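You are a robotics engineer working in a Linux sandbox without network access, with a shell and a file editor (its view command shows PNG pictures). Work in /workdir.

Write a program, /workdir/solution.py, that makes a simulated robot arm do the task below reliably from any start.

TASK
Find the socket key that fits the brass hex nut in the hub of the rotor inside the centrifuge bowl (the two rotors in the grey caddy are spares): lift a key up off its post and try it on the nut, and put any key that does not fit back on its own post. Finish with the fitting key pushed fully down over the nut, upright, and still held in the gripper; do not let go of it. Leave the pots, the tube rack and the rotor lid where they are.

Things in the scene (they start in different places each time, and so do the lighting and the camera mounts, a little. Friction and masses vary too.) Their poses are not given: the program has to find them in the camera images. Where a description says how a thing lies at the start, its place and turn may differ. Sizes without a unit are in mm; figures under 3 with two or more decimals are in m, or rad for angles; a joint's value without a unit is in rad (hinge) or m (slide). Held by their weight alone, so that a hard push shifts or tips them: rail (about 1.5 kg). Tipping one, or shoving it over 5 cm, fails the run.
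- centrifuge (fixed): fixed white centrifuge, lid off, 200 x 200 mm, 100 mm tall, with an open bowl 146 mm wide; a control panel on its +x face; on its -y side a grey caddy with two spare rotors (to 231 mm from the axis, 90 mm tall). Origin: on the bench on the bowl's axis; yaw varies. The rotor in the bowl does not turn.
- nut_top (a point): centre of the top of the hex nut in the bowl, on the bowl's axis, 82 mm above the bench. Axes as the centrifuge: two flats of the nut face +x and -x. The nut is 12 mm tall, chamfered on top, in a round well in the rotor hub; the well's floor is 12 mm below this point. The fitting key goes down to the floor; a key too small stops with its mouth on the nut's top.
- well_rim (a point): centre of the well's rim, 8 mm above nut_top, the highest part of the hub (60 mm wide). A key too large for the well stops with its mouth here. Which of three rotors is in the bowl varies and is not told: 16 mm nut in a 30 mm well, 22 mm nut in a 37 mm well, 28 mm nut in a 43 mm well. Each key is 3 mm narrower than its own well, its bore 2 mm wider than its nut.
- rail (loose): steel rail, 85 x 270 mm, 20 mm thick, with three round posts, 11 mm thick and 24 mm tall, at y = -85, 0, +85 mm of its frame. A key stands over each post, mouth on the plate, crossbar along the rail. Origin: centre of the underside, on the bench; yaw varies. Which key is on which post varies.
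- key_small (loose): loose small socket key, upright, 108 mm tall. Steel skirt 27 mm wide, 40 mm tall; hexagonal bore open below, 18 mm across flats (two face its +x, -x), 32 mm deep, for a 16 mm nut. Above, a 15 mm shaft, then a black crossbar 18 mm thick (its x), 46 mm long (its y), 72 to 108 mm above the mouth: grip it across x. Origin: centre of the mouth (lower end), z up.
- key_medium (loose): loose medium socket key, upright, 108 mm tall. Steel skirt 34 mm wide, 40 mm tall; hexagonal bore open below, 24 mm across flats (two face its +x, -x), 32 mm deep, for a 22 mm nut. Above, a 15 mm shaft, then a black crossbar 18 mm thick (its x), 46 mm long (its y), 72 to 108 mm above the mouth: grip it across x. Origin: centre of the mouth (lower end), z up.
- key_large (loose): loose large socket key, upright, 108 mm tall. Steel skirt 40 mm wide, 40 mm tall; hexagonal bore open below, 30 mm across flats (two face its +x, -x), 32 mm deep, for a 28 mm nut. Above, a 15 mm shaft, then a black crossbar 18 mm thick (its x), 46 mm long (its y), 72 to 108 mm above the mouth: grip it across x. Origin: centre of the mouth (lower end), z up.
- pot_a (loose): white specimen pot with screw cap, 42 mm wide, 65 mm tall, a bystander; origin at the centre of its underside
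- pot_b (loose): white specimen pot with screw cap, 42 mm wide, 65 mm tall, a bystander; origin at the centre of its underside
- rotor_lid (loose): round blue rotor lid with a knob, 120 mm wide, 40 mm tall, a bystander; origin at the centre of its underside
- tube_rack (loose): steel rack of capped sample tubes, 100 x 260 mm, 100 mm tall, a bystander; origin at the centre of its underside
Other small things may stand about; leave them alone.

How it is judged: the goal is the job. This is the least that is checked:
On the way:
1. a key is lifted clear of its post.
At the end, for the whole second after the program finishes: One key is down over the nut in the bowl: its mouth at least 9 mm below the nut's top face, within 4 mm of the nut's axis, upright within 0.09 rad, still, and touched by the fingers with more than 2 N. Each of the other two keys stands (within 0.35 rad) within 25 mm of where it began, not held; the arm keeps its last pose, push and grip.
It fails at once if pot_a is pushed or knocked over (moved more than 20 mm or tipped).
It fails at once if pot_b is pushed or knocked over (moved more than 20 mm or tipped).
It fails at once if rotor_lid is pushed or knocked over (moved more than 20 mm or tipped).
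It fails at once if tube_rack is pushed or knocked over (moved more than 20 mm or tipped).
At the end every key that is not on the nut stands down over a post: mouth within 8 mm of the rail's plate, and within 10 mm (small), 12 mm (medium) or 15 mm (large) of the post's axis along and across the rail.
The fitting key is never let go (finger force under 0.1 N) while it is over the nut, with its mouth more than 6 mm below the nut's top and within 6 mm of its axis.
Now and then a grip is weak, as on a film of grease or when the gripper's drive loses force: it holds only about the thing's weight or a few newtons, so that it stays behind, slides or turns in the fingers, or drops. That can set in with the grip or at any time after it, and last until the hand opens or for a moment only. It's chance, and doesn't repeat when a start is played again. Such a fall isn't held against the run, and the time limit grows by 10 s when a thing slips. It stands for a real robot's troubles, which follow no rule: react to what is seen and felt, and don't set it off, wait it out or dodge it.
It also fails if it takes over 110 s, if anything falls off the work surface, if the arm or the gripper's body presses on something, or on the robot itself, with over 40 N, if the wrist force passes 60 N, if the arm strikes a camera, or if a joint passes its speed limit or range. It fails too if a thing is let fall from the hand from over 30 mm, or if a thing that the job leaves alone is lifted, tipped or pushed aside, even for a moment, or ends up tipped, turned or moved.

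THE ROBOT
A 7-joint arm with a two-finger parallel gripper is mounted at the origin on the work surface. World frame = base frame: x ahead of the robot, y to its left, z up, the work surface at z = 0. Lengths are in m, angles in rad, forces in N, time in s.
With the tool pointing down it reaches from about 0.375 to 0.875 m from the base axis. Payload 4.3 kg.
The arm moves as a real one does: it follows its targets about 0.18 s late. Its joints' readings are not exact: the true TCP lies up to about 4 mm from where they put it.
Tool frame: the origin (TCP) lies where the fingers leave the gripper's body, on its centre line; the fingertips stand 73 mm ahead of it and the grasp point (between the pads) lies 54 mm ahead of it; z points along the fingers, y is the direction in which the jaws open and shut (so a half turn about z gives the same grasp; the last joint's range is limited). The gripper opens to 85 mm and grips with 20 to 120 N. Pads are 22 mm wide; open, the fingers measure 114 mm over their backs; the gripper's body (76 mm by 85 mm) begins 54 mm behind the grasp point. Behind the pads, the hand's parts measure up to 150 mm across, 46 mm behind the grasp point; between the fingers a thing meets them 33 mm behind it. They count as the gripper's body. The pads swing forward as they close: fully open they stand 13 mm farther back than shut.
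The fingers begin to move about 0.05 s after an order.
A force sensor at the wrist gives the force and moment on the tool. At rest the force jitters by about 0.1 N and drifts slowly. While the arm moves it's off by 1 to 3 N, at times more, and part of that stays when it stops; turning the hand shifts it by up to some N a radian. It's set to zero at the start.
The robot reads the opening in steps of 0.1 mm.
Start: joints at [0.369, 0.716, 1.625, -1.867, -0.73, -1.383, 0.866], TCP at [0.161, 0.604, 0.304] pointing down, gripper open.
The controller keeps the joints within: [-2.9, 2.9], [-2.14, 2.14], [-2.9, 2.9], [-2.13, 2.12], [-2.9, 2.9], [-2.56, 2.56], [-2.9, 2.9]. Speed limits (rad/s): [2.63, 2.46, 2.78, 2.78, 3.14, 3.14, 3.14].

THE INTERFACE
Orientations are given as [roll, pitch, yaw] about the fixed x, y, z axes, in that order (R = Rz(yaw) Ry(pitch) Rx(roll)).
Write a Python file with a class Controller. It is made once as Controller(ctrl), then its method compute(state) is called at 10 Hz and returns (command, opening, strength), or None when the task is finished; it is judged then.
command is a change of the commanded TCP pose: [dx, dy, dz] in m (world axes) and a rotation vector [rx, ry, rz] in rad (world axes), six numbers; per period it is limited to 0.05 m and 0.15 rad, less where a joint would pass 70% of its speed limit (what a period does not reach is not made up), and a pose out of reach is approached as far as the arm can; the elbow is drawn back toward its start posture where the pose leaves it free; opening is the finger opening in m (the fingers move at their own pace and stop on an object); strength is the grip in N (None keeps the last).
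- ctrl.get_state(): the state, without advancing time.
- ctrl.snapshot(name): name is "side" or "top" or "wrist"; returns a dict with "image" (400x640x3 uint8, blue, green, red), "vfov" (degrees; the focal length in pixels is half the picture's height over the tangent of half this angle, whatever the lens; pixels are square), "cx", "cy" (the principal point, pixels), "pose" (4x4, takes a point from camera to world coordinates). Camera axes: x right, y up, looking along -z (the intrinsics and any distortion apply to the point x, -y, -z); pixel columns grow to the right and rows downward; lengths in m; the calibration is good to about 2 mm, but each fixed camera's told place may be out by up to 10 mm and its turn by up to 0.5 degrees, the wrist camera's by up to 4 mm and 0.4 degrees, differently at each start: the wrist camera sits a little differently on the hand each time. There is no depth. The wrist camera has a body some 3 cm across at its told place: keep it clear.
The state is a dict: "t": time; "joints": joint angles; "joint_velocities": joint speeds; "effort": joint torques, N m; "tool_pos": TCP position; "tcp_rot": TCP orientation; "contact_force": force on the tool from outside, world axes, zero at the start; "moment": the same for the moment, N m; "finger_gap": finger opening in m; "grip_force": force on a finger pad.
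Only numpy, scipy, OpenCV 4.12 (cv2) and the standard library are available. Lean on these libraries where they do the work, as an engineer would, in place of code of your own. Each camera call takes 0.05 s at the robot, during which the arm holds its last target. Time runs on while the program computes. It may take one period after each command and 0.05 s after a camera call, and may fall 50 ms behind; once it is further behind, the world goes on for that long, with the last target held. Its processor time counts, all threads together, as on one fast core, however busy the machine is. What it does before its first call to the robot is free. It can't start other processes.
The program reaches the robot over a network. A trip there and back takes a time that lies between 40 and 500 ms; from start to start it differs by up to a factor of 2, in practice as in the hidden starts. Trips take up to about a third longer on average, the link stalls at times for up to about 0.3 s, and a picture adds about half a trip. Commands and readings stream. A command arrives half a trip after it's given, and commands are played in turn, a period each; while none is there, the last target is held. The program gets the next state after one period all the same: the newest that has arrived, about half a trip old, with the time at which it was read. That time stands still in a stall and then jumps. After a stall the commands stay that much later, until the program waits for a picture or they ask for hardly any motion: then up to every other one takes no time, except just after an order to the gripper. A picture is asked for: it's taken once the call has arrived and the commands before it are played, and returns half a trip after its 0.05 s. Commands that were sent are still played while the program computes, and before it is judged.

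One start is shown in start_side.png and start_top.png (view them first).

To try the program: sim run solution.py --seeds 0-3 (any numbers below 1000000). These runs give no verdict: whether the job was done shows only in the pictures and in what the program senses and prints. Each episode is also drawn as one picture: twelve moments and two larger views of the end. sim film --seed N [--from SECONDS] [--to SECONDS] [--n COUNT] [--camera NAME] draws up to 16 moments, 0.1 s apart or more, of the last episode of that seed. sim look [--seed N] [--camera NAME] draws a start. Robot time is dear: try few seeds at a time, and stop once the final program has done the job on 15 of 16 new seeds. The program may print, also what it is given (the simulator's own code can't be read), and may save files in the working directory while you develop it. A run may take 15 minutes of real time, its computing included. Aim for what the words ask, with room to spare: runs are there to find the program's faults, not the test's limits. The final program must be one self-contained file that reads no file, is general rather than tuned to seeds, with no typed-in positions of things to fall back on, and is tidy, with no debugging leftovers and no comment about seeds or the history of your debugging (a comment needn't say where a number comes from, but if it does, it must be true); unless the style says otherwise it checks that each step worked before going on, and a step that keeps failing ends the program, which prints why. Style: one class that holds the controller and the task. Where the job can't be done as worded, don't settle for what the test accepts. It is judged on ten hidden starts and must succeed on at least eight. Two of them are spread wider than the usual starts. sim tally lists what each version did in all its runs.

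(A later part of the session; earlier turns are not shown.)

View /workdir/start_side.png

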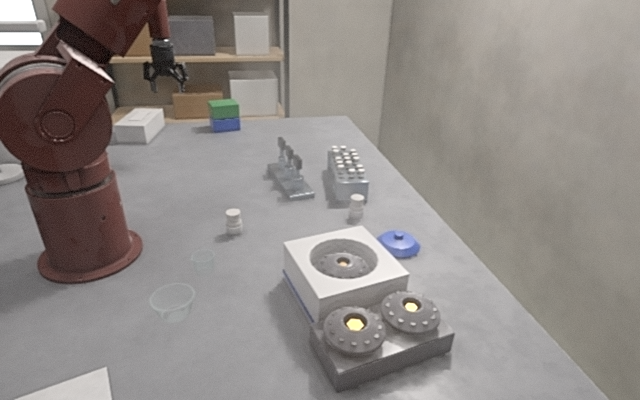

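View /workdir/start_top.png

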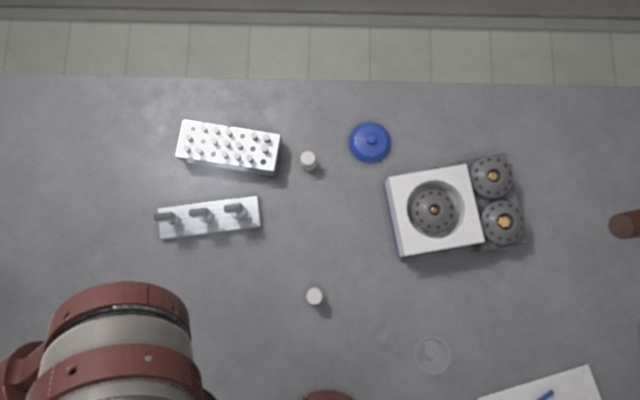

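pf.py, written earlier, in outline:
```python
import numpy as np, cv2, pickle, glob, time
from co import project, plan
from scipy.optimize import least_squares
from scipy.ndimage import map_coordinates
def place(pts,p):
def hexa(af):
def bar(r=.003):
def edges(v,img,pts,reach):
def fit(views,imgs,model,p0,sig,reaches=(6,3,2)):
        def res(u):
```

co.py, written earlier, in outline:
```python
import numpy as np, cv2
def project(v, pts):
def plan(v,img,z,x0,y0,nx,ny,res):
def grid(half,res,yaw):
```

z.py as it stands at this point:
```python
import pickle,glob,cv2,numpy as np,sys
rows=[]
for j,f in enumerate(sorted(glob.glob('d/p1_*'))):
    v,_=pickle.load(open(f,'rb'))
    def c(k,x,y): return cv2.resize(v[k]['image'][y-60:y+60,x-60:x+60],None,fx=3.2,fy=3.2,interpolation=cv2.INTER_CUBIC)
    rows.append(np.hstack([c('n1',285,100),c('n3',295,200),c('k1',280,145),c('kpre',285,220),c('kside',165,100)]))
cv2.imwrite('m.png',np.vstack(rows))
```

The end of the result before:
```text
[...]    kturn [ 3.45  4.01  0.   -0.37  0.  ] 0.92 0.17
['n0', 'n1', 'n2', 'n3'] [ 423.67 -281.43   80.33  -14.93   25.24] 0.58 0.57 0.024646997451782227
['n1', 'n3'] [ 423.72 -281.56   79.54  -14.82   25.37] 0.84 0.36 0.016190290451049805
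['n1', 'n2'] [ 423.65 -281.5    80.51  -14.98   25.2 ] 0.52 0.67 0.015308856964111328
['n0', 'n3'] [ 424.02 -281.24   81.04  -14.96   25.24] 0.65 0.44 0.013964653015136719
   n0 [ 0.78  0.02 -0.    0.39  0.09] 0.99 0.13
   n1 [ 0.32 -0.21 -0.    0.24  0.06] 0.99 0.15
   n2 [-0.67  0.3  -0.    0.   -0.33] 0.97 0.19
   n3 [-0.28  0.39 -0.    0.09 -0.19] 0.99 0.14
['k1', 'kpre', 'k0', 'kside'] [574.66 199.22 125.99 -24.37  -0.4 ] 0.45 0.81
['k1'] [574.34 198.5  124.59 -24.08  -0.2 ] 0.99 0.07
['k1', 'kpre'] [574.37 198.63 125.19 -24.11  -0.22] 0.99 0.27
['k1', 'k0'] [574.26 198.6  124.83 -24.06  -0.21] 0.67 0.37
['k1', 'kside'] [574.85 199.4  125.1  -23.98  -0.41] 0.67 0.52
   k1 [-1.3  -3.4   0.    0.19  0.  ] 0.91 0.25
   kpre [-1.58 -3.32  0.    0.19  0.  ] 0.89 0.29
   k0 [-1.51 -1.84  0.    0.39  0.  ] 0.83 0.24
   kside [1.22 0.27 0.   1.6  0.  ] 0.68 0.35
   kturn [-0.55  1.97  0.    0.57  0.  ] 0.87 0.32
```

```bash
cd /workdir; cat > sk.py <<'E'
from pf import *
from co import grid
B=bar(); B=B-np.sign(B)*[.0002,.0002,0]; bm=lambda p:place(B,p); dk=lambda v:-v['image'].mean(2).astype(np.float32)
BOX=np.array([[x,y,z] for x in(-.0105,.0105) for y in(-.0245,.0245) for z in (0,-.037)])
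def findbar(v,p0):
    p0=p0.copy();P=plan(v,dk(v),.128,p0[0]-.04,p0[1]-.04,81,81,.001)
    x,y=grid(.035,.001,p0[3]); a=(abs(x)<.009)&(abs(y)<.023); b=(abs(x)<.013)&(abs(y)<.027)&~a
    l=cv2.minMaxLoc(cv2.filter2D(P,-1,(a/a.sum()-b/b.sum()).astype(np.float32),borderType=cv2.BORDER_REPLICATE))[3]; p0[:2]+=np.array(l)*.001-.04
    return fit([v],[dk(v)],bm,p0,[.005,.005,.005,.2])
def ring(views,keys,p,radii):
    a=np.linspace(0,2*np.pi,90,endpoint=False); u=np.c_[np.cos(a),np.sin(a),0*a]
    tot=[]
    for v in views:
        g=np.log(10-dk(v)); m=np.ones(g.shape,np.uint8); m[240:]=0
        for k in keys: cv2.fillConvexPoly(m,cv2.convexHull(project(v,place(BOX,k)).round().astype(np.int32)),0)
        uv=project(v,p[:3]+[0,0,-.068]+radii[:,None,None]*u)
        I=map_coordinates(g,[uv[...,1],uv[...,0]],order=1); M=map_coordinates(m,[uv[...,1],uv[...,0]],order=0)>0
        G=np.minimum(abs(np.gradient(I,axis=0)),.06); tot.append((G*M,M))
    return sum(t[0].sum(1) for t in tot)/np.maximum(sum(t[1].sum(1) for t in tot),20)
if __name__=='__main__':
  radii=np.arange(.010,.0241,.0005); print(radii*1e3)
  for f in sorted(glob.glob('d/p1_*')):
    V,_=pickle.load(open(f,'rb')); c,r=V['co']
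    keys=[]
    for i,k in enumerate((.085,0,-.085)):
        p,a,b=findbar(V['k%d'%i],np.array([r[1]-k*np.sin(r[3]),r[2]+k*np.cos(r[3]),.128,r[3]])); keys.append(p); print(p*[1e3,1e3,1e3,57.3],a,b)
    for ks in (['k0','k1','k2'],['kside','kpre']):
      for p in keys: print((ring([V[k] for k in ks],keys,p,radii)*1e3).round().astype(int))
      print()
E
python3 sk.py
```

```text
[10.  10.5 11.  11.5 12.  12.5 13.  13.5 14.  14.5 15.  15.5 16.  16.5 17.  17.5 18.  18.5 19.  19.5 20.  20.5 21.  21.5 22.  22.5 23.  23.5 24. ]
[547.83 226.19 124.46  -4.71] 0.99 0.23
[541.88 141.76 126.46  -4.89] 1.0 0.14
[535.45  57.28 124.81  -4.82] 0.99 0.1
[25 21 18 18 19 23 22 19 20 46 42 35 37 36 32 31 31 22 26 30 30 32 31 27 26 23 25 28 31]
[16 19 16 18 17 16 13 10 15 14 12 16 14 18 29 29 44 45 40 36 33 26 28 28 26 26 26 23 24]
[23 19 43 49 33 27 36 26 36 36 25 35 24 17 19 15 17 17 16 19 20 19 23 23 23 20 19 16 21]

[34 31 32 34 33 28 29 24 21 28 41 51 48 42 45 43 34 26 25 29 26 26 36 36 30 30 21 28 30]
[37 35 34 31 29 30 29 31 29 25 25 29 29 25 32 37 53 54 41 36 32 25 22 19 18 16 14 15 15]
[41 44 36 36 34 31 27 25 23 29 26 28 31 24 12 12 14 13 12 14 15 15 16 17 16 16 16 17 17]

[562.27 386.28 124.65  -4.6 ] 0.96 0.17
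[555.66 301.75 126.19  -4.67] 1.0 0.07
[548.97 216.8  124.55  -4.27] 0.94 0.21
[13 14 31 43 34 33 32 26 26 24 22 19 20 22 22 19 18 14 14 20 22 20 18 16 16 13 14 18 19]
[ 4  8 16 17 19 14 12 11 12 11 10 10 12 12 12 13 29 45 47 36 30 23 20 18 26 26 27 22 20]
[ 0  7 13 13 13 14 14 15 15 45 54 35 39 28 22 22 20 21 24 28 20 17 15 14 15 13 13 12 14]

[ 8 11 16 28 26 26 20 21 22 28 23 19 19 21 28 28 26 26 18 17 16 16 16 14 11 12 12 13 17]
[28 24 20 20 16 17 20 23 17 14 18 16 13 16 16 25 40 45 48 42 35 24 24 20 18 18 13 12 13]
[35 34 26 18 18 21 22 17 28 48 54 46 37 23 26 26 27 44 37 28 33 27 12  8  8  9  9 11 13]

[607.88 276.51 123.2  -24.01] 1.0 0.15
[573.04 195.71 124.25 -24.14] 0.95 0.08
[539.38 117.73 121.98 -24.21] 0.99 0.06
[23 22 16 30 34 46 41 51 41 36 25 36 35 29 31 35 33 29 26 22 23 24 24 23 19 20 19 18 19]
[25 22 30 32 27 29 28 28 29 26 29 27 31 29 33 34 39 34 35 38 30 36 32 35 35 34 33 26 26]
[11 16 15 18 20 19 15 20 23 26 26 33 33 36 32 34 30 31 30 28 30 30 28 28 23 18 16 14 18]

[26 28 21 14 37 54 56 53 50 41 41 36 31 29 25 25 27 26 22 19 16 14 16 12 12 18 11 12 13]
[21 19 18 20 24 26 20 18 17 26 27 27 31 31 28 29 26 29 29 26 26 26 26 27 29 29 29 29 28]
[25 25 24 26 25 26 34 34 23 24 28 25 21 19 20 23 23 26 34 34 32 31 31 32 24 30 24 16 17]
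```

```bash
cd /workdir; cat > z.py <<'E'
from sk import *
rows=[]
for f in sorted(glob.glob('d/p1_*')):
    V,_=pickle.load(open(f,'rb')); c,r=V['co']
    keys=[findbar(V['k%d'%i],np.array([r[1]-k*np.sin(r[3]),r[2]+k*np.cos(r[3]),.128,r[3]]))[0] for i,k in enumerate((.085,0,-.085))]
    row=[]
    for k,i in (('kside',1),('kside',2),('kturn',0),('kturn',1),('kturn',2)):
        p=keys[i];P=plan(V[k],V[k]['image'],p[2]-.068,p[0]-.038,p[1]-.038,380,380,.0002)
        for rr in (13.5,17,20):
            for a in np.linspace(0,6.283,24): cv2.circle(P,(int(190+rr*5*np.cos(a)),int(190+rr*5*np.sin(a))),1,(0,0,255),-1)
        row.append(P)
    rows.append(np.hstack(row))
cv2.imwrite('m.png',np.vstack(rows))
E
python3 z.py
```

View /workdir/m.png

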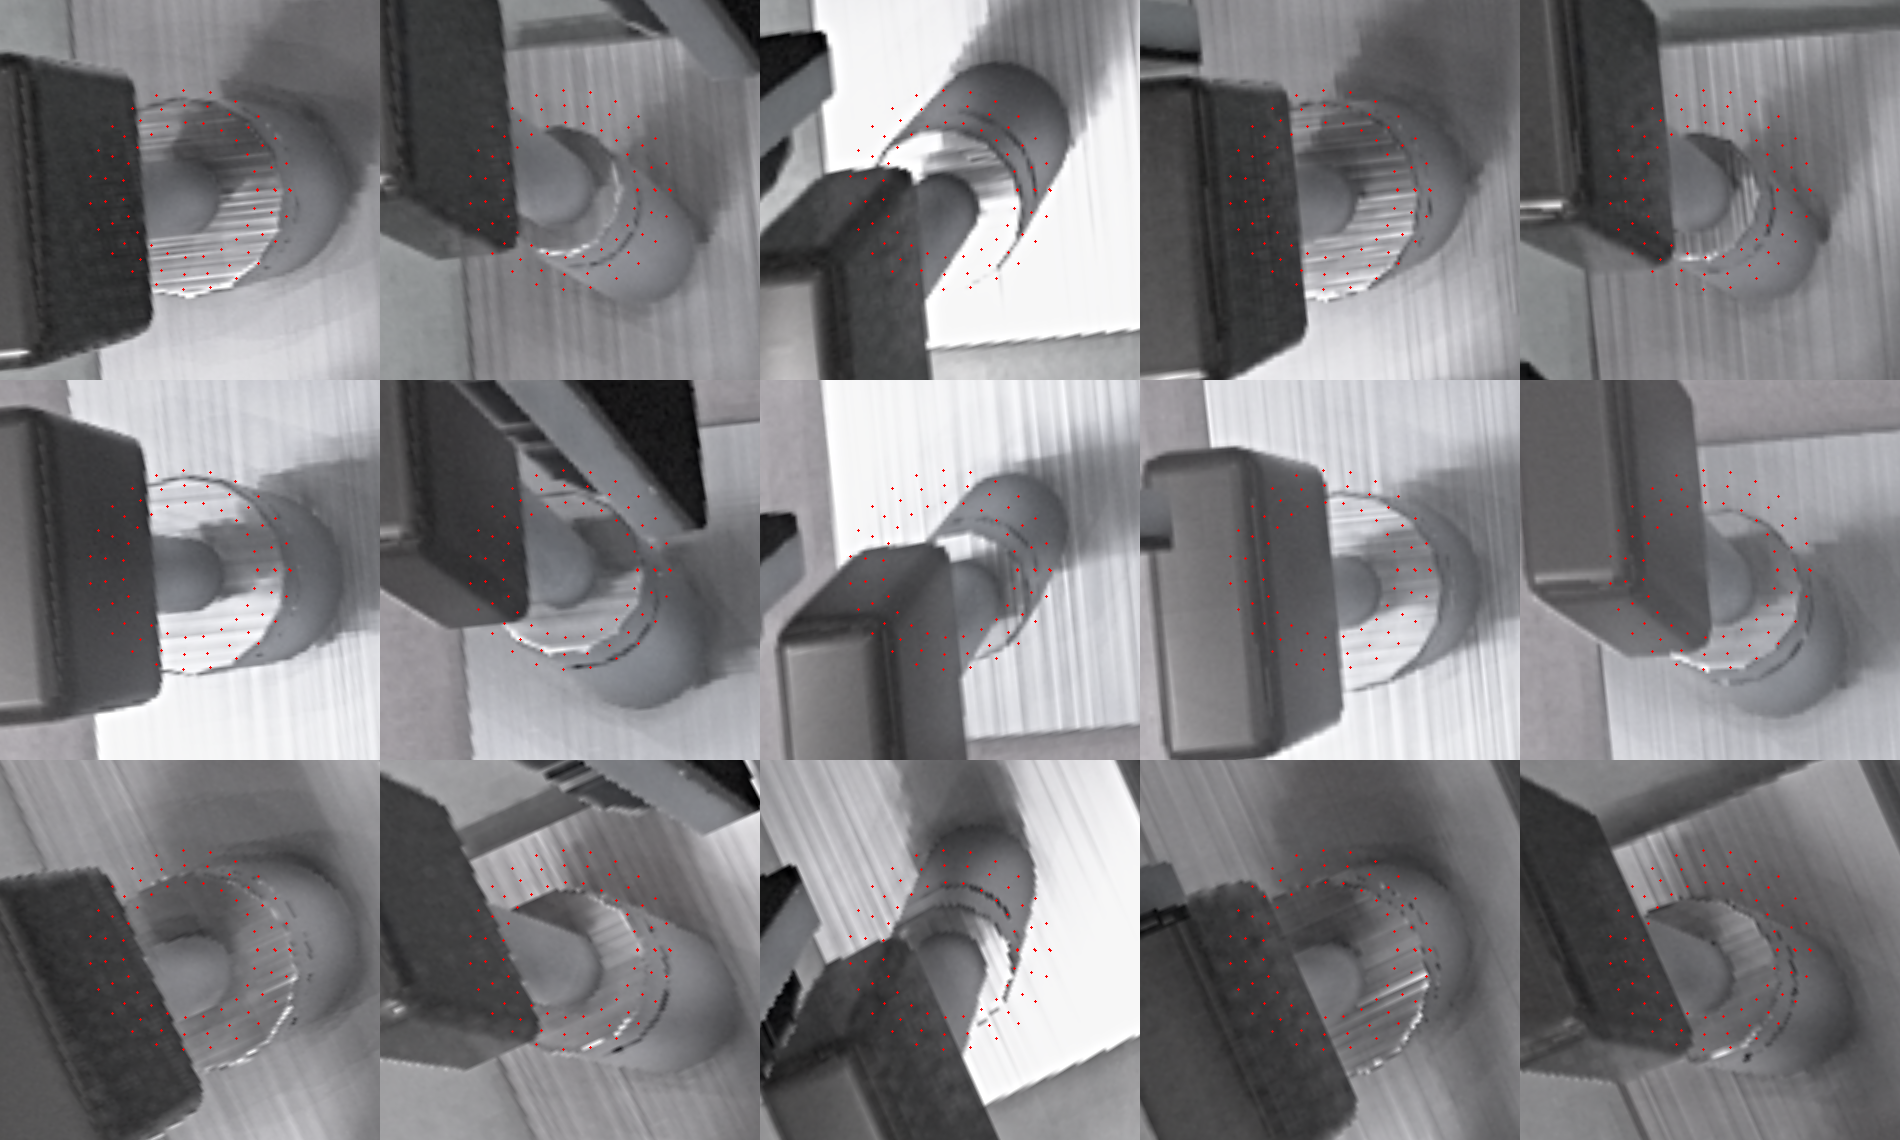

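```bash
cd /workdir; cat > solution.py <<'E'
"""Find the socket key that fits the centrifuge's rotor nut and push it down over the nut."""
from itertools import permutations

import cv2
import numpy as np
from scipy.ndimage import map_coordinates
from scipy.optimize import least_squares
from scipy.spatial.transform import Rotation

# Lengths in m. Sizes are listed small, medium, large.
SIZE_NAMES = ("small", "medium", "large")
NUT_FLATS = np.array([0.016, 0.022, 0.028])
SKIRT_RADII = np.array([0.0135, 0.017, 0.020])
NUT_TOP, NUT_CHAMFER, HOUSING_TOP = 0.082, 0.0015, 0.100
RAIL_TOP, POST_PITCH = 0.020, 0.085
KEY_HEIGHT, SKIRT_HEIGHT = 0.108, 0.040
BAR_HALF, BAR_HEIGHT, BAR_FILLET = np.array([0.009, 0.023]), 0.036, 0.003

GRIP_DEPTH = 0.032      # from the TCP to the top of a held key
VIEW_RANGE = 0.165      # from the wrist camera to a thing it measures
FINGER_ROW = 235        # the fingers may cover the wrist picture below this row
OPEN, GRIP = 0.045, 80.0
UP = np.array([0.0, 0.0, 1.0])


class Controller:
    def __init__(self, ctrl):
        self.ctrl = ctrl
        self.state = ctrl.get_state()
        self.pos = np.array(self.state["tool_pos"], float)
        self.rot = Rotation.from_euler("xyz", self.state["tcp_rot"])
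        self.opening = OPEN
        self.steps = self.task()

    def compute(self, state):
        self.state = state
        try:
            return next(self.steps), self.opening, GRIP
        except StopIteration:
            return None
        except RuntimeError as error:
            print(f"Stopped: {error}")
            return None

    def say(self, text):
        print(f"[{self.state['t']:5.1f} s] {text}")

    # ---- task

    def task(self):
        nut, rail = self.scan_bench()
        yaw = rail[3] + np.pi / 2
        keys, scores = yield from self.survey_keys(rail)
        nut, size = yield from self.locate_nut(nut, yaw)
        order = max(permutations(range(3)), key=lambda p: scores[range(3), p].sum())
        self.say(f"{order} {scores.round(2).tolist()} nut {size} {nut}")
        key = keys[order.index(size)]
        key = yield from self.locate_key(key)
        yaw = key[3] + np.pi / 2
        grasp = key[:3] + GRIP_DEPTH * UP - self.finger_offset * self.axes(yaw)[1] * 0
        yield from self.move(grasp + 0.085 * UP, yaw)
        yield from self.picture()
        yield from self.move(grasp, yaw, 0.12)
        yield from self.picture()
        self.opening = 0.0
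        yield from self.hold(10)
        yield from self.picture()
        yield from self.move(grasp + 0.095 * UP, yaw, 0.12)
        yield from self.picture()
        yaw = self.hex_yaw(nut, yaw)
        over = np.r_[nut[:2], nut[2] + KEY_HEIGHT + GRIP_DEPTH]
        yield from self.move(over + 0.033 * UP + 0.07 * self.axes(yaw)[0], yaw)
        yield from self.picture()
        yield from self.move(over + 0.033 * UP, yaw)
        yield from self.picture()
        yield from self.move(over + 0.013 * UP, yaw)
        yield from self.picture()
        zero = self.state["contact_force"].copy()
        for _ in range(90):
            force = self.state["contact_force"] - zero
            print(((self.pos - over) * 1e3).round(1), ((self.state["tool_pos"] - over) * 1e3).round(2), force.round(1), round(self.state["grip_force"], 1))
            if force[2] > 10:
                break
            yield self.step(-0.0004 * UP)
        for _ in range(12):
            force = self.state["contact_force"] - zero
            print(((self.pos - over) * 1e3).round(1), ((self.state["tool_pos"] - over) * 1e3).round(2), force.round(1), round(self.state["grip_force"], 1))
            yield self.step()
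        yield from self.picture()
    finger_offset = 0

    def survey_keys(self, rail):
        """Measure the three keys; return their poses and how well each matches each size."""
        yaw = rail[3] + np.pi / 2
        along, across = self.axes(yaw)
        keys, views, shift = [], [], np.zeros(4)
        for place in (POST_PITCH, 0.0, -POST_PITCH):
            guess = rail + np.r_[place * along, 0.0]
            view = yield from self.look_down_at(guess[:3] + shift[:3], yaw)
            keys.append(self.fit_key(view, guess + shift))
            shift = keys[-1] - guess
        for key in keys[::-1]:
            views.append((yield from self.look_down_at(key[:3] + 0.06 * across - 0.02 * along, yaw)))
        return keys, np.array([self.skirt_scores(views, keys, key) for key in keys])

    def locate_key(self, key):
        view = yield from self.look_down_at(key[:3], key[3] + np.pi / 2)
        return self.fit_key(view, key)

    def locate_nut(self, nut, yaw):
        view = yield from self.look_down_at(nut[:3], self.hex_yaw(nut, yaw))
        nut, size = self.fit_nut([view], nut)
        yaw = self.hex_yaw(nut, yaw)
        yield from self.move(nut[:3] + 0.12 * UP, yaw)
        slant = yield from self.picture()
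        return self.fit_nut([view, slant], nut)

    @staticmethod
    def hex_yaw(nut, near):
        """The tool yaw closest to `near` that lines a held key's bore up with the nut."""
        return near + (nut[3] + np.pi / 2 - near + np.pi / 6) % (np.pi / 3) - np.pi / 6

    # ---- motion

    @staticmethod
    def axes(yaw):
        """The x and y axes of the tool when it points down at this yaw."""
        return np.array([np.cos(yaw), np.sin(yaw), 0.0]), np.array([np.sin(yaw), -np.cos(yaw), 0.0])

    @staticmethod
    def downward(yaw):
        return Rotation.from_euler("xyz", [np.pi, 0.0, yaw])

    def step(self, shift=np.zeros(3), turn=np.zeros(3)):
        self.pos = self.pos + shift
        self.rot = Rotation.from_rotvec(turn) * self.rot
        return np.r_[shift, turn]

    def hold(self, periods):
        for _ in range(periods):
            yield self.step()

    def move(self, goal, yaw, speed=0.3):
        shift = goal - self.pos
        turn = (self.downward(yaw) * self.rot.inv()).as_rotvec()
        periods = int(15 * max(np.linalg.norm(shift) / speed, np.linalg.norm(turn))) + 3
        for share in np.diff(1 - np.cos(np.linspace(0, np.pi, periods + 1))) / 2:
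            yield self.step(share * shift, share * turn)

    def picture(self):
        yield from self.hold(5)
        return self.ctrl.snapshot("wrist")

    def look_down_at(self, point, yaw):
        yield from self.move(point + VIEW_RANGE * UP - self.downward(yaw).apply(self.camera_offset), yaw)
        return (yield from self.picture())

    # ---- vision

    @staticmethod
    def project(view, points):
        focal = view["image"].shape[0] / 2 / np.tan(np.radians(view["vfov"]) / 2)
        local = (points - view["pose"][:3, 3]) @ view["pose"][:3, :3]
        return [view["cx"], view["cy"]] + focal * local[..., :2] / local[..., 2:] * [-1, 1]

    @staticmethod
    def placed(points, pose):
        return points @ Rotation.from_euler("z", pose[3]).as_matrix().T + pose[:3]

    @staticmethod
    def grey(view):
        return view["image"].mean(axis=2, dtype=np.float32)

    @staticmethod
    def grid(half, cell, yaw=0.0):
        """Coordinates, in a frame turned by yaw, of the cells of a square map."""
        line = np.arange(-round(half / cell), round(half / cell) + 1) * cell
        x, y = np.meshgrid(line, line)
        return np.cos(yaw) * x + np.sin(yaw) * y, np.cos(yaw) * y - np.sin(yaw) * x

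    def plan_view(self, view, image, centre, half, cell):
        """The image resampled on the level square about centre, and the cells' world points."""
        x, y = self.grid(half, cell)
        points = centre + np.dstack([x, y, 0 * x])
        pixels = self.project(view, points).astype(np.float32)
        return cv2.remap(image, pixels, None, cv2.INTER_LINEAR, borderMode=cv2.BORDER_REPLICATE), points

    @staticmethod
    def contrast(image, bright, dark):
        """At each cell, the mean under the first mask less the mean under the second."""
        kernel = (bright / bright.sum() - dark / dark.sum()).astype(np.float32)
        return cv2.filter2D(image, -1, kernel, borderType=cv2.BORDER_REPLICATE)

    def scan_bench(self):
        """Rough poses of the nut and of the middle key's top, from the top camera."""
        wrist = self.ctrl.snapshot("wrist")
        self.camera_offset = self.rot.inv().apply(wrist["pose"][:3, 3] - self.pos)
        view = self.ctrl.snapshot("top")
        shade = np.log(self.grey(view) + 10)
        cell, middle = 0.004, np.array([0.55, 0.0, 0.0])
        plan, points = self.plan_view(view, shade, middle + HOUSING_TOP * UP, 0.6, cell)
        found = []
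        for yaw in np.radians(np.arange(-45, 45, 4)):
            x, y = self.grid(0.16, cell, yaw)
            square, radius = np.maximum(abs(x), abs(y)), np.hypot(x, y)
            deck = (square < 0.098) & (radius > 0.075)
            score = self.contrast(plan, deck, ((square > 0.104) & (square < 0.12)) | (radius < 0.06))
            found.append((score.max(), *points.reshape(-1, 3)[score.argmax(), :2], NUT_TOP, yaw))
        nut = max(found)
        cell, top = 0.003, RAIL_TOP + KEY_HEIGHT
        plan, points = self.plan_view(view, shade, middle + (top - 0.01) * UP, 0.6, cell)
        colour = (cv2.cvtColor(view["image"], cv2.COLOR_BGR2HSV)[..., 1] > 80).astype(np.float32)
        colour = cv2.blur(self.plan_view(view, colour, middle + top * UP, 0.6, cell)[0], (31, 31))
        found = []
        for yaw in np.radians(np.arange(-90, 90, 4)):
            x, y = self.grid(0.04, cell, yaw)
            bar = (abs(x) < 0.007) & (abs(y) < 0.021)
            around = [(abs(x - side) < 0.006) & (abs(y) < 0.021) for side in (-0.018, 0.018)]
            around.append((abs(x) < 0.007) & (abs(abs(y) - 0.033) < 0.005))
            one = np.min([self.contrast(plan, mask, bar) for mask in around], axis=0) * (colour < 0.15)
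            loose = cv2.dilate(one, np.ones((3, 3)))
            pitch = np.round(POST_PITCH / cell * np.array([np.cos(yaw), -np.sin(yaw)])).astype(int)
            three = [one, np.roll(loose, pitch, (0, 1)), np.roll(loose, -pitch, (0, 1))]
            score = np.min(three, axis=0) + np.mean(three, axis=0)
            found.append((score.max(), *points.reshape(-1, 3)[score.argmax(), :2], top, yaw))
        rail = max(found)
        return np.array(nut[1:]), np.array(rail[1:])

    def find_edges(self, view, image, points, reach):
        """Sample the outline of a convex model and find the nearest bright-to-dark step at each sample."""
        pixels = self.project(view, points)
        hull = cv2.convexHull(pixels.astype(np.float32), returnPoints=False)[:, 0]
        unit, weights, normals = np.eye(len(points)), [], []
        for i, j in zip(hull, np.roll(hull, -1)):
            side = pixels[j] - pixels[i]
            length = np.linalg.norm(side)
            if length > 6:
                for share in np.linspace(2, length - 2, int(length / 1.5)) / length:
                    weights.append((1 - share) * unit[i] + share * unit[j])
                    normals.append([side[1] / length, -side[0] / length])
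        weights, normals = np.array(weights), np.array(normals)
        offsets = np.arange(-reach - 0.5, reach + 0.6, 0.25)
        rays = (weights @ pixels)[:, None] + offsets[:, None] * normals[:, None]
        profile = map_coordinates(image, [rays[..., 1], rays[..., 0]], order=1, mode="nearest")
        slope = profile[:, :-4] - profile[:, 4:]
        peak = abs(np.arange(slope.shape[1]) - slope.argmax(axis=1)[:, None]) <= 5
        mass = np.clip(slope - slope.max(axis=1, keepdims=True) / 2, 0, None) * peak + 1e-9
        edges = (mass[..., None] * rays[:, 2:-2]).sum(axis=1) / mass.sum(axis=1, keepdims=True)
        return weights, normals, edges

    def fit_outline(self, views, images, model, start, spread):
        """Fit model(parameters), a bright convex shape; return them and the share of edges that agree."""
        found, spread = start, np.array(spread)
        for reach in (6, 3, 2):
            samples = [self.find_edges(v, i, model(found), reach) for v, i in zip(views, images)]

            def misfit(change):
                points = model(start + change * spread)
                gaps = [((weights @ self.project(view, points) - edges) * normals).sum(axis=1)
                        for view, (weights, normals, edges) in zip(views, samples)]
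                return np.concatenate(gaps + [0.3 * change])

            fit = least_squares(misfit, (found - start) / spread, loss="soft_l1", f_scale=0.3)
            found = start + fit.x * spread
        return found, np.mean(abs(fit.fun) < 1.0)

    def fit_key(self, view, guess):
        """Pose (x, y, z, yaw) of the top of the upright key near guess, seen from above."""
        dark = -self.grey(view)
        plan, points = self.plan_view(view, dark, guess[:3], 0.035, 0.001)
        x, y = self.grid(0.03, 0.001, guess[3])
        beyond = np.maximum(abs(x) - BAR_HALF[0], abs(y) - BAR_HALF[1])
        score = self.contrast(plan, beyond < 0, (beyond > 0) & (beyond < 0.004))
        start = np.r_[points.reshape(-1, 3)[score.argmax()], guess[3]]
        core = BAR_HALF - BAR_FILLET - 0.0003
        outline = np.array([[sx * (core[0] + BAR_FILLET * np.cos(a)), sy * (core[1] + BAR_FILLET * np.sin(a)), -BAR_FILLET]
                            for sx in (-1, 1) for sy in (-1, 1) for a in np.linspace(0, np.pi / 2, 4)])
        key, agreed = self.fit_outline([view], [dark], lambda p: self.placed(outline, p), start, [0.005, 0.005, 0.005, 0.2])
        self.say(f"key {(key * [1e3, 1e3, 1e3, 57.3]).round(1)} {agreed:.2f}")
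        return key

    def fit_nut(self, views, guess):
        """Pose (x, y, z, yaw) of the top of the brass nut near guess, and its size."""
        cell = 0.0005
        plan, points = self.plan_view(views[0], views[0]["image"], guess[:3], 0.05, cell)
        hue, saturation, value = cv2.split(cv2.cvtColor(plan, cv2.COLOR_BGR2HSV))
        brass = (hue > 5) & (hue < 40) & (saturation > 60) & (value > 70)
        contours = cv2.findContours(brass.astype(np.uint8), cv2.RETR_EXTERNAL, cv2.CHAIN_APPROX_NONE)[0]
        face = max(contours, key=cv2.contourArea)[:, 0]
        rim = points[face[:, 1], face[:, 0]]
        spokes = (rim - rim.mean(axis=0)) @ [1, 1j, 0]
        yaw = np.angle(-(spokes ** 6 / abs(spokes) ** 6 * (abs(spokes) - abs(spokes).mean())).sum()) / 6
        flats = cell * np.sqrt(cv2.contourArea(face) / np.cos(np.pi / 6))
        angles = np.radians(np.arange(30, 390, 60))
        hexagon = np.c_[np.cos(angles), np.sin(angles), 0 * angles] / np.sqrt(3)
        nut, agreed = self.fit_outline(views, [v["image"][..., 2].astype(np.float32) for v in views],
                                       lambda p: self.placed(hexagon * p[4], p), np.r_[rim.mean(axis=0), yaw, flats],
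                                       [0.005, 0.005, 0.004, 0.2, 0.005])
        self.say(f"nut {(nut * [1e3, 1e3, 1e3, 57.3, 1e3]).round(1)} {agreed:.2f}")
        return nut[:4], int(np.argmin(abs(NUT_FLATS - 2 * NUT_CHAMFER - nut[4])))

    def skirt_scores(self, views, keys, key):
        """For each size, how much of a ring of that radius shows at this key's shoulder."""
        cell = 0.0005
        box = np.array([[x, y, z] for x in (-0.011, 0.011) for y in (-0.025, 0.025) for z in (0, -0.038)])
        x, y = self.grid(0.022, cell)
        total, seen = np.zeros(3), np.zeros(3)
        for view in views:
            clear = np.zeros(view["image"].shape[:2], np.float32)
            clear[2:FINGER_ROW] = 1
            for other in keys:
                corners = self.project(view, self.placed(box, other))
                cv2.fillConvexPoly(clear, cv2.convexHull(corners.round().astype(np.int32)), 0)
            shoulder = key[:3] - (KEY_HEIGHT - SKIRT_HEIGHT) * UP
            plan = self.plan_view(view, np.log(self.grey(view) + 10), shoulder, 0.025, cell)[0]
            clear = self.plan_view(view, clear, shoulder, 0.025, cell)[0]
            slope = (cv2.Sobel(plan, -1, 1, 0) + 1j * cv2.Sobel(plan, -1, 0, 1)) / 8
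            field = (clear * slope ** 2 / (abs(slope) ** 2 + 0.025 ** 2)).astype(np.complex64)
            for size, radius in enumerate(SKIRT_RADII):
                ring = (abs(np.hypot(x, y) - radius + 0.0007) < 0.0007).astype(np.float32)
                radial = (ring * np.exp(2j * np.arctan2(y, x))).astype(np.complex64)
                match = sum(cv2.matchTemplate(part(field).copy(), part(radial).copy(), cv2.TM_CCORR) for part in (np.real, np.imag))
                total[size] += match.max()
                seen[size] += cv2.matchTemplate(clear, ring, cv2.TM_CCORR).mean()
        return total / np.maximum(seen, 1)
E
cat > dbg.txt <<'E'

import pickle as _pk, time as _tm
_Base = Controller
class _Tap:
    def __init__(s, c): s.c = c; s.views = []
    def get_state(s): return s.c.get_state()
    def snapshot(s, n):
        v = s.c.snapshot(n); s.views.append(dict(v, name=n, st=s.c.get_state())); return v
class Controller(_Base):
    def __init__(s, c):
        s._log = []; s._tap = _Tap(c); _Base.__init__(s, s._tap); s._f = '/workdir/d/r_%d.pk' % _tm.time_ns(); print(s._f)
    def _dump(s): _pk.dump((s._tap.views, s._log), open(s._f, 'wb'))
    def compute(s, st):
        try: r = _Base.compute(s, st)
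        except BaseException: s._dump(); raise
        s._log.append((st, s.pos.copy(), s.opening))
        if r is None or (st['t'] > 105 and len(s._log) % 10 == 0): s._dump()
        return r
E
cat > go <<'E'
#!/bin/bash
cd /workdir; cat solution.py $2 dbg.txt > run.py; sim run run.py --seeds $1
E
chmod +x go; ./go 0-2
```

```text
seed 0: stopped at 44.01 s: the force at the wrist passed 60 N (44.01 s, 1.02 s of it while the program computed)
  peaks (forces smoothed over 0.04 s; joint_speed as a share of its limit): {'wrist_N': 60.29, 'joint_speed': 0.56}
  printed:
    /workdir/d/r_1799222148007519267.pk
    [  5.2 s] key [548.6 226.3 126.   -4.9] 1.00
    [  6.8 s] key [542.5 141.6 127.5  -5. ] 1.00
    [  8.3 s] key [536.3  57.1 127.   -5.1] 1.00
    [ 16.7 s] nut [ 504.2 -301.3   82.   -16.4   19.2] 0.96
    [ 18.2 s] nut [ 504.  -301.2   81.6  -16.8   19.2] 0.78
    [ 18.2 s] (1, 2, 0) [[0.64, 0.66, 0.41], [0.03, 0.56, 0.56], [0.5, 0.28, 0.23]] nut 1 [ 0.50398208 -0.30122479  0.0815527  -0.29315559]
    [ 21.6 s] key [548.7 226.1 125.4  -4.9] 0.99
    [ 0.  0. 13.] [-1.36 -0.06 12.39] [0. 0. 0.] 80.1
    [ 0.   0.  12.6] [ 0.29  1.29 12.74] [-0.2  0.1 -0.8] 80.1
    [ 0.   0.  12.2] [ 0.56  1.55 12.85] [-0.1 -0.2 -0.4] 80.1
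    [ 0.   0.  11.8] [ 0.62  1.52 12.89] [-0.2 -0.2 -0.6] 80.1
    [ 0.   0.  11.4] [ 0.58  1.12 12.96] [-0.4 -0.3 -0.5] 80.1
    [ 0.  0. 11.] [ 0.5   0.61 13.1 ] [-0.2 -0.5 -0.5] 80.1
    [ 0.   0.  10.6] [ 0.14  0.35 13.01] [-0.1 -0.3 -0.4] 80.1
    [ 0.   0.  10.2] [-0.22  0.05 12.93] [ 0.2 -0.2 -0.5] 80.1
    [0.  0.  9.8] [-0.23 -0.23 12.96] [-0.3 -0.6 -0.4] 80.1
    [0.  0.  9.4] [ 0.13 -0.25 12.63] [ 0.  -0.7 -0.5] 80.1
    [0. 0. 9.] [ 7.000e-02 -1.000e-02  1.162e+01] [ 0.1 -0.6 -0.4] 80.1
    [0.  0.  8.6] [-0.05  0.13 10.71] [ 0.  -0.4 -0.4] 80.1
    [0.  0.  8.2] [-0.11  0.19 10.  ] [-0.  -0.6 -0.7] 80.1
    [0.  0.  7.8] [-0.05  0.17  9.67] [-0.2 -0.3 -0.7] 80.1
    [0.  0.  7.4] [-0.03  0.14  9.35] [-0.1 -0.6 -0.4] 80.1
    [0. 0. 7.] [-0.01  0.16  8.94] [-0.3 -0.4 -0.2] 80.1
    [0.  0.  6.6] [-0.05  0.18  8.54] [-0.4 -0.5  0. ] 80.1
    [0.  0.  6.2] [-0.05  0.19  8.15] [-0.  -0.3 -0.5] 80.1
    [0.  0.  5.8] [-0.06  0.2   7.68] [-0.1 -0.4  0. ] 80.1
    [0.  0.  5.4] [-0.04  0.18  7.26] [-0.  -0.4 -0.2] 80.1
    [0. 0. 5.] [-0.06  0.16  6.86] [ 0.  -0.4 -0.5] 80.1
    [0.  0.  4.6] [-0.06  0.13  6.49] [ 0.  -0.6 -0.3] 80.1
    [0.  0.  4.2] [-0.03  0.16  6.17] [-0.1 -0.3 -0.2] 80.1
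    [0.  0.  3.8] [-0.03  0.12  5.74] [-0.2 -0.3 -0.5] 80.1
    [0.  0.  3.4] [0.02 0.14 5.44] [ 0.1 -0.3 -0.7] 80.1
    [0. 0. 3.] [0.03 0.14 5.02] [ 0.1 -0.2 -0.3] 80.1
    [0.  0.  2.6] [0.09 0.15 4.67] [-0.1 -0.5 -0.2] 80.1
    [0.  0.  2.2] [0.15 0.15 4.31] [ 0.  -0.3 -0.3] 80.1
    [0.  0.  1.8] [0.16 0.13 3.95] [-0.2 -0.  -0.6] 80.1
    [0.  0.  1.4] [0.28 0.16 3.69] [-0.4 -0.1 -0.3] 80.1
    [0. 0. 1.] [0.26 0.08 3.24] [-0.2 -0.1 -0.4] 80.1
    [0.  0.  0.6] [-0.2  -0.43  2.73] [-0.2 -0.5 -0.2] 80.1
    [0.  0.  0.2] [-0.61 -0.87  2.2 ] [-0.5 -0.3 -0.4] 80.1
    [ 0.   0.  -0.2] [-0.51 -0.62  1.78] [-0.1 -0.2 -0.3] 80.1
    [ 0.   0.  -0.6] [-0.13 -0.04  1.36] [ 0.1 -0.3 -0.4] 80.1
    [ 0.  0. -1.] [-0.    0.24  0.94] [-0.4 -0.5 -0.5] 80.1
    [ 0.   0.  -1.4] [-0.    0.26  0.55] [ 0.1 -0.2 -0.4] 80.1
    [ 0.   0.  -1.8] [-0.05  0.19  0.13] [-0.1 -0.  -0.4] 80.1
    [ 0.   0.  -2.2] [-0.07  0.16 -0.31] [-0.2 -0.3 -0.4] 80.1
    [ 0.   0.  -2.6] [-0.04  0.19 -0.66] [-0.1 -0.1 -0.3] 80.1
    [ 0.  0. -3.] [-0.03  0.2  -1.04] [-0.3 -0.  -0.5] 80.1
    [ 0.   0.  -3.4] [-0.07  0.18 -1.51] [-0.3 -0.1 -0.4] 80.1
    [ 0.   0.  -3.8] [-0.04  0.21 -1.9 ] [-0.  -0.4 -0.3] 80.1
    [ 0.   0.  -4.2] [-0.06  0.19 -2.29] [-0.1 -0.2 -0.5] 80.1
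    [ 0.   0.  -4.6] [-0.01  0.2  -2.69] [-0.1 -0.4 -0.2] 80.1
    [ 0.  0. -5.] [-0.05  0.21 -3.12] [-0.1 -0.3 -0.4] 80.1
    [ 0.   0.  -5.4] [-0.05  0.17 -3.43] [-0.3 -0.  -0.4] 80.1
    [ 0.   0.  -5.8] [-0.07  0.18 -3.87] [-0.4 -0.2 -0.4] 80.1
    [ 0.   0.  -6.2] [-0.08  0.14 -4.3 ] [-0.4 -0.2 -0.2] 80.1
    [ 0.   0.  -6.6] [-0.06  0.19 -4.64] [-0.2 -0.3 -0.4] 80.1
    [ 0.  0. -7.] [-0.05  0.19 -5.07] [ 0.  -0.2 -0.5] 80.1
    [ 0.   0.  -7.4] [-0.02  0.21 -5.42] [ 0.1 -0.1 -0.4] 80.1
    [ 0.   0.  -7.8] [-0.04  0.17 -5.85] [-0.2 -0.2 -0.6] 80.1
    [ 0.   0.  -8.2] [-0.05  0.15 -6.29] [ 0.  -0.3 -0.4] 80.1
    [ 0.   0.  -8.6] [-0.02  0.2  -6.65] [-0.  -0.3 -0.4] 80.1
    [ 0.  0. -9.] [-0.02  0.21 -7.08] [-0.4 -0.2 -0.6] 80.1
    [ 0.   0.  -9.4] [-0.03  0.18 -7.43] [-0.1 -0.5 -0.2] 80.1
    [ 0.   0.  -9.8] [-0.04  0.19 -7.92] [-0.  -0.3 -0.4] 80.1
    [  0.    0.  -10.2] [-0.07  0.2  -8.29] [-0.2 -0.3 -0.4] 80.1
    [  0.    0.  -10.6] [-0.03  0.16 -8.68] [ 0.3  0.1 -0.5] 80.1
    [  0.   0. -11.] [-0.1   0.17 -9.06] [ 0.1 -0.4 -0.3] 80.1
    [  0.    0.  -11.4] [-0.06  0.19 -9.42] [-0.2 -0.3 -0.3] 80.1
    [  0.    0.  -11.8] [-0.05  0.19 -9.91] [-0.1 -0.5 -0.5] 80.1
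    [  0.    0.  -12.2] [ -0.04   0.15 -10.23] [-0.2 -0.5 -0.4] 80.1
    [  0.    0.  -12.6] [ -0.04   0.17 -10.68] [ 0.  -0.3 -0.3] 80.1
    [  0.   0. -13.] [ -0.05   0.16 -11.09] [ 0.2 -0.1 -0.4] 80.1
    [  0.    0.  -13.4] [ -0.06   0.19 -11.46] [-0.1 -0.  -0.5] 80.1
    [  0.    0.  -13.8] [ -0.03   0.19 -11.87] [-0.1 -0.3 -0.3] 80.1
    [  0.    0.  -14.2] [-1.000e-02  2.000e-01 -1.228e+01] [-0.2 -0.  -0.3] 80.1
    [  0.    0.  -14.6] [ -0.09   0.16 -12.71] [-0.1 -0.3 -0.3] 80.1
    [  0.   0. -15.] [ -0.05   0.19 -13.08] [-0.1 -0.6 -0.1] 80.1
    [  0.    0.  -15.4] [ -0.02   0.22 -13.46] [-0.1 -0.2 -0.6] 80.1
    [  0.    0.  -15.8] [ -0.02   0.16 -13.87] [-0.9 -0.6  8.8] 81.2
    [  0.    0.  -16.2] [  0.09   0.09 -13.93] [-3.7  2.4 23.3] 83.4
    [  0.    0.  -16.2] [  0.09   0.09 -13.93] [-3.7  2.4 23.3] 83.4
    [  0.    0.  -16.2] [  0.18   0.06 -13.97] [-5.5  3.1 32.7] 84.7
    [  0.    0.  -16.2] [  0.26  -0.04 -14.02] [-8.   5.4 47.1] 86.7
    [  0.    0.  -16.2] [  0.31  -0.07 -14.05] [-9.6  6.4 54.9] 87.9
seed 1: ran (46.4 s, 1.02 s of it while the program computed)
  peaks (forces smoothed over 0.04 s; joint_speed as a share of its limit): {'wrist_N': 53.52, 'joint_speed': 0.65}
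  printed:
    /workdir/d/r_1799222148071980393.pk
    [  4.9 s] key [562.5 386.2 126.5  -4.8] 0.98
    [  6.7 s] key [555.7 301.4 127.3  -4.9] 1.00
    [  8.5 s] key [549.7 216.8 125.8  -5. ] 1.00
    [ 18.4 s] nut [ 467.6 -270.7   82.    15.3   12.7] 1.00
    [ 20.0 s] nut [ 467.4 -270.8   81.6   15.5   12.7] 0.93
    [ 20.0 s] (0, 2, 1) [[0.53, 0.28, 0.17], [0.16, 0.58, 0.67], [0.62, 0.59, 0.33]] nut 0 [ 0.46740551 -0.27075462  0.08160651  0.26970494]
    [ 24.3 s] key [563.3 386.1 126.7  -5. ] 1.00
    [-0. -0. 13.] [-1.18  4.14 14.21] [0. 0. 0.] 80.3
    [-0.  -0.  12.6] [-0.2   4.71 11.81] [0.1 0.1 0.5] 80.3
    [-0.  -0.  12.2] [-0.29  4.57 11.88] [ 0.  -0.1  0.5] 80.3
    [-0.  -0.  11.8] [-0.42  4.4  11.86] [-0.  -0.1  0.7] 80.3
    [-0.  -0.  11.4] [-0.46  4.39 11.85] [-0.  -0.   0.7] 80.3
    [-0. -0. 11.] [-0.34  4.41 11.83] [-0.1 -0.   0.8] 80.3
    [-0.  -0.  10.6] [-0.26  4.36 11.84] [-0.1  0.   0.2] 80.3
    [-0.  -0.  10.2] [ 0.05  4.13 11.91] [-0.2 -0.1  0.5] 80.3
    [-0.  -0.   9.8] [ 0.38  4.11 11.96] [-0.2  0.1  0.5] 80.3
    [-0.  -0.   9.4] [ 0.52  3.91 11.92] [-0.2  0.1  0.5] 80.3
    [-0. -0.  9.] [ 0.77  3.78 11.77] [-0.2  0.   0.5] 80.3
    [-0.  -0.   8.6] [ 0.73  3.88 11.14] [-0.1  0.1  0.9] 80.3
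    [-0.  -0.   8.2] [0.11 4.27 9.77] [0.1 0.1 0.8] 80.3
    [-0.  -0.   7.8] [-0.22  4.42  8.81] [-0.1  0.1  0.5] 80.3
    [-0.  -0.   7.4] [-0.21  4.41  8.45] [-0.3  0.   0.5] 80.3
    [-0. -0.  7.] [-0.06  4.32  8.11] [-0.4  0.1  3.6] 80.5
    [-0.  -0.   6.6] [0.01 4.25 7.94] [-1.3  1.  14.4] 82.2
    [-0.  -0.   6.6] [0.01 4.25 7.94] [-1.3  1.  14.4] 82.2
    [-0.  -0.   6.6] [0.12 4.18 7.86] [-2.5  1.7 22.3] 83.3
    [-0.  -0.   6.6] [0.25 4.08 7.76] [-3.8  2.8 31.2] 84.6
    [-0.  -0.   6.6] [0.33 3.99 7.66] [-4.9  3.6 40.2] 85.8
    [-0.  -0.   6.6] [0.45 3.89 7.57] [-6.2  4.6 48.9] 87.0
    [-0.  -0.   6.6] [0.5  3.8  7.47] [-6.9  5.4 54.2] 87.7
    [-0.  -0.   6.6] [0.52 3.8  7.42] [-7.2  5.8 54.9] 87.8
    [-0.  -0.   6.6] [0.54 3.76 7.45] [-7.5  5.8 54.7] 87.8
    [-0.  -0.   6.6] [0.54 3.77 7.45] [-7.5  5.9 54.5] 87.8
    [-0.  -0.   6.6] [0.53 3.75 7.46] [-7.5  6.  54.7] 87.8
    [-0.  -0.   6.6] [0.54 3.73 7.47] [-7.4  6.  54.7] 87.8
    [-0.  -0.   6.6] [0.56 3.79 7.46] [-7.6  6.  54.6] 87.8
seed 2: stopped at 45.47 s: the force at the wrist passed 60 N (45.47 s, 0.98 s of it while the program computed)
  peaks (forces smoothed over 0.04 s; joint_speed as a share of its limit): {'wrist_N': 60.69, 'joint_speed': 0.41}
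  printed:
    /workdir/d/r_1799222148143945639.pk
    [  5.2 s] key [608.3 276.1 124.5 -24.3] 1.00
    [  6.9 s] key [574.8 197.8 124.8 -23.9] 1.00
    [  8.6 s] key [541.8 120.  123.4 -24.3] 1.00
    [ 17.8 s] nut [ 424.4 -282.    81.9  -14.7   25. ] 0.95
    [ 19.4 s] nut [ 424.1 -281.9   80.6  -14.7   25.2] 0.77
    [ 19.4 s] (0, 2, 1) [[0.49, 0.46, 0.26], [0.12, 0.41, 0.45], [0.43, 0.49, 0.37]] nut 2 [ 0.42408851 -0.28190397  0.0805787  -0.25691294]
    [ 22.9 s] key [575.7 197.9 126.  -24. ] 1.00
    [ 0.  0. 13.] [-1.13 -0.2  13.7 ] [0. 0. 0.] 79.2
    [ 0.   0.  12.6] [-0.04  0.14 13.4 ] [0.2 0.2 0.2] 79.2
    [ 0.   0.  12.2] [-0.05  0.13 13.39] [0.3 0.2 0.3] 79.2
    [ 0.   0.  11.8] [-0.05  0.09 13.41] [0.1 0.3 0.2] 79.2
    [ 0.   0.  11.4] [1.00e-02 1.10e-01 1.34e+01] [0.2 0.3 0.2] 79.2
    [ 0.  0. 11.] [ 0.12 -0.03 13.45] [0.1 0.2 0.2] 79.2
    [ 0.   0.  10.6] [ 0.41 -0.28 13.5 ] [0.1 0.6 0. ] 79.2
    [ 0.   0.  10.2] [ 0.73 -0.29 13.51] [0.1 0.3 0.2] 79.2
    [0.  0.  9.8] [ 1.04 -0.17 13.5 ] [0.2 0.5 0.4] 79.2
    [0.  0.  9.4] [ 0.74 -0.18 13.19] [0.4 0.2 0.1] 79.2
    [0. 0. 9.] [ 0.17 -0.03 12.27] [-0.1  0.4  0.4] 79.2
    [0.  0.  8.6] [1.000e-02 8.000e-02 1.146e+01] [0.2 0.2 0.1] 79.2
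    [0.  0.  8.2] [ 0.1   0.18 10.57] [0.2 0.4 0.3] 79.2
    [0.  0.  7.8] [ 0.09  0.16 10.1 ] [0.1 0.1 0.4] 79.2
    [0.  0.  7.4] [0.01 0.17 9.7 ] [-0.1  0.2  0.4] 79.2
    [0. 0. 7.] [0.01 0.12 9.33] [0.4 0.2 0.3] 79.2
    [0.  0.  6.6] [-0.    0.13  8.98] [0.1 0.2 0.5] 79.2
    [0.  0.  6.2] [0.06 0.14 8.6 ] [0.2 0.3 0.2] 79.2
    [0.  0.  5.8] [0.01 0.12 8.06] [-0.   0.3  0.6] 79.2
    [0.  0.  5.4] [-0.    0.15  7.67] [0.1 0.4 0.3] 79.2
    [0. 0. 5.] [-0.    0.15  7.28] [0.2 0.1 0.2] 79.2
    [0.  0.  4.6] [-0.03  0.12  6.87] [0.3 0.4 0.2] 79.2
    [0.  0.  4.2] [0.02 0.11 6.6 ] [0.3 0.3 0.3] 79.2
    [0.  0.  3.8] [0.01 0.16 6.08] [0.1 0.2 0.2] 79.2
    [0.  0.  3.4] [-0.01  0.15  5.64] [0.3 0.3 0.4] 79.2
    [0. 0. 3.] [-0.01  0.17  5.27] [0.2 0.4 0.5] 79.2
    [0.  0.  2.6] [-0.02  0.14  4.94] [0.3 0.5 0.5] 79.2
    [0.  0.  2.2] [0.02 0.14 4.62] [0.3 0.3 0.3] 79.2
    [0.  0.  1.8] [0.01 0.14 4.11] [0.3 0.4 0.6] 79.2
    [0.  0.  1.4] [0.01 0.15 3.66] [0.2 0.3 0.3] 79.2
    [0. 0. 1.] [0.03 0.13 3.29] [0.1 0.1 0.6] 79.2
    [0.  0.  0.6] [0.   0.17 2.89] [0.2 0.2 0.4] 79.2
    [0.  0.  0.2] [0.03 0.12 2.46] [0.  0.2 0.2] 79.2
    [ 0.   0.  -0.2] [-0.01  0.13  2.11] [0.3 0.3 0.3] 79.2
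    [ 0.   0.  -0.6] [0.01 0.16 1.64] [0.4 0.3 0.2] 79.2
    [ 0.  0. -1.] [0.05 0.12 1.32] [0.2 0.4 0.4] 79.2
    [ 0.   0.  -1.4] [0.02 0.12 0.88] [ 0.1  0.3 -0. ] 79.2
    [ 0.   0.  -1.8] [-0.02  0.16  0.48] [0.2 0.3 0.5] 79.2
    [ 0.   0.  -2.2] [-0.02  0.15  0.07] [0.  0.3 0.4] 79.2
    [ 0.   0.  -2.6] [ 0.    0.12 -0.33] [0.1 0.4 0.5] 79.2
    [ 0.  0. -3.] [ 0.01  0.14 -0.6 ] [0.3 0.5 0.4] 79.2
    [ 0.   0.  -3.4] [ 0.01  0.14 -1.05] [0.1 0.2 0.5] 79.2
    [ 0.   0.  -3.8] [ 0.02  0.17 -1.56] [0.3 0.2 0.3] 79.2
    [ 0.   0.  -4.2] [ 0.02  0.17 -1.91] [0.3 0.3 0.5] 79.2
    [ 0.   0.  -4.6] [-0.    0.12 -2.27] [0.3 0.2 0.4] 79.2
    [ 0.  0. -5.] [-0.02  0.17 -2.72] [0.1 0.1 0.5] 79.2
    [ 0.   0.  -5.4] [-0.03  0.12 -3.15] [0.3 0.3 0.5] 79.2
    [ 0.   0.  -5.8] [ 0.03  0.14 -3.52] [0.3 0.3 0.6] 79.2
    [ 0.   0.  -6.2] [ 0.01  0.15 -3.88] [0.1 0.1 0.5] 79.2
    [ 0.   0.  -6.6] [-0.    0.14 -4.26] [0.  0.1 0.6] 79.2
    [ 0.  0. -7.] [-0.03  0.13 -4.73] [0.2 0.4 0.5] 79.2
    [ 0.   0.  -7.4] [ 0.02  0.15 -5.12] [0.1 0.2 0.3] 79.2
    [ 0.   0.  -7.8] [ 0.02  0.17 -5.5 ] [0.4 0.5 0.3] 79.2
    [ 0.   0.  -8.2] [ 0.01  0.14 -5.91] [0.3 0.3 0.6] 79.2
    [ 0.   0.  -8.6] [ 0.    0.14 -6.28] [0.2 0.3 0.5] 79.2
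    [ 0.  0. -9.] [ 0.01  0.13 -6.7 ] [0.2 0.5 0.7] 79.2
    [ 0.   0.  -9.4] [ 0.02  0.14 -7.07] [0.4 0.6 0.4] 79.2
    [ 0.   0.  -9.8] [ 0.02  0.14 -7.07] [0.4 0.6 0.4] 79.2
    [  0.    0.  -10.2] [ 0.01  0.13 -7.83] [0.5 0.2 0.3] 79.2
    [  0.    0.  -10.6] [-0.02  0.13 -8.26] [0.6 0.2 0.5] 79.2
    [  0.   0. -11.] [-0.01  0.17 -8.55] [0.2 0.1 0.2] 79.2
    [  0.    0.  -11.4] [-0.03  0.19 -8.72] [0.2 0.5 0.4] 79.2
    [  0.    0.  -11.8] [ 0.05  0.13 -9.01] [0.1 0.4 0.4] 79.2
    [  0.    0.  -12.2] [ 0.01  0.11 -9.44] [0.2 0.3 0.4] 79.2
    [  0.    0.  -12.6] [-0.    0.15 -9.92] [0.1 0.3 0.5] 79.2
    [  0.   0. -13.] [ -0.     0.15 -10.22] [0.3 0.4 0.3] 79.2
    [  0.    0.  -13.4] [ -0.03   0.12 -10.7 ] [0.1 0.4 0.3] 79.2
    [  0.    0.  -13.8] [  0.02   0.13 -11.08] [0.  0.2 0.4] 79.2
    [  0.    0.  -14.2] [ -0.03   0.15 -11.47] [0.1 0.2 0.1] 79.2
    [  0.    0.  -14.6] [ -0.02   0.05 -11.84] [-1.9  0.  20.6] 81.6
    [  0.    0.  -14.6] [ -0.02   0.05 -11.84] [-1.9  0.  20.6] 81.6
    [  0.    0.  -14.6] [ 1.000e-02 -1.000e-01 -1.185e+01] [-3.2  3.9 30.3] 83.4
    [  0.    0.  -14.6] [  0.05  -0.09 -11.9 ] [-5.1  4.9 42.4] 85.1
seed 0 drawn, picture: /workdir/pics/film_8_0.png
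seed 1 drawn, picture: /workdir/pics/film_8_1.png
seed 2 drawn, picture: /workdir/pics/film_8_2.png
3 run
```

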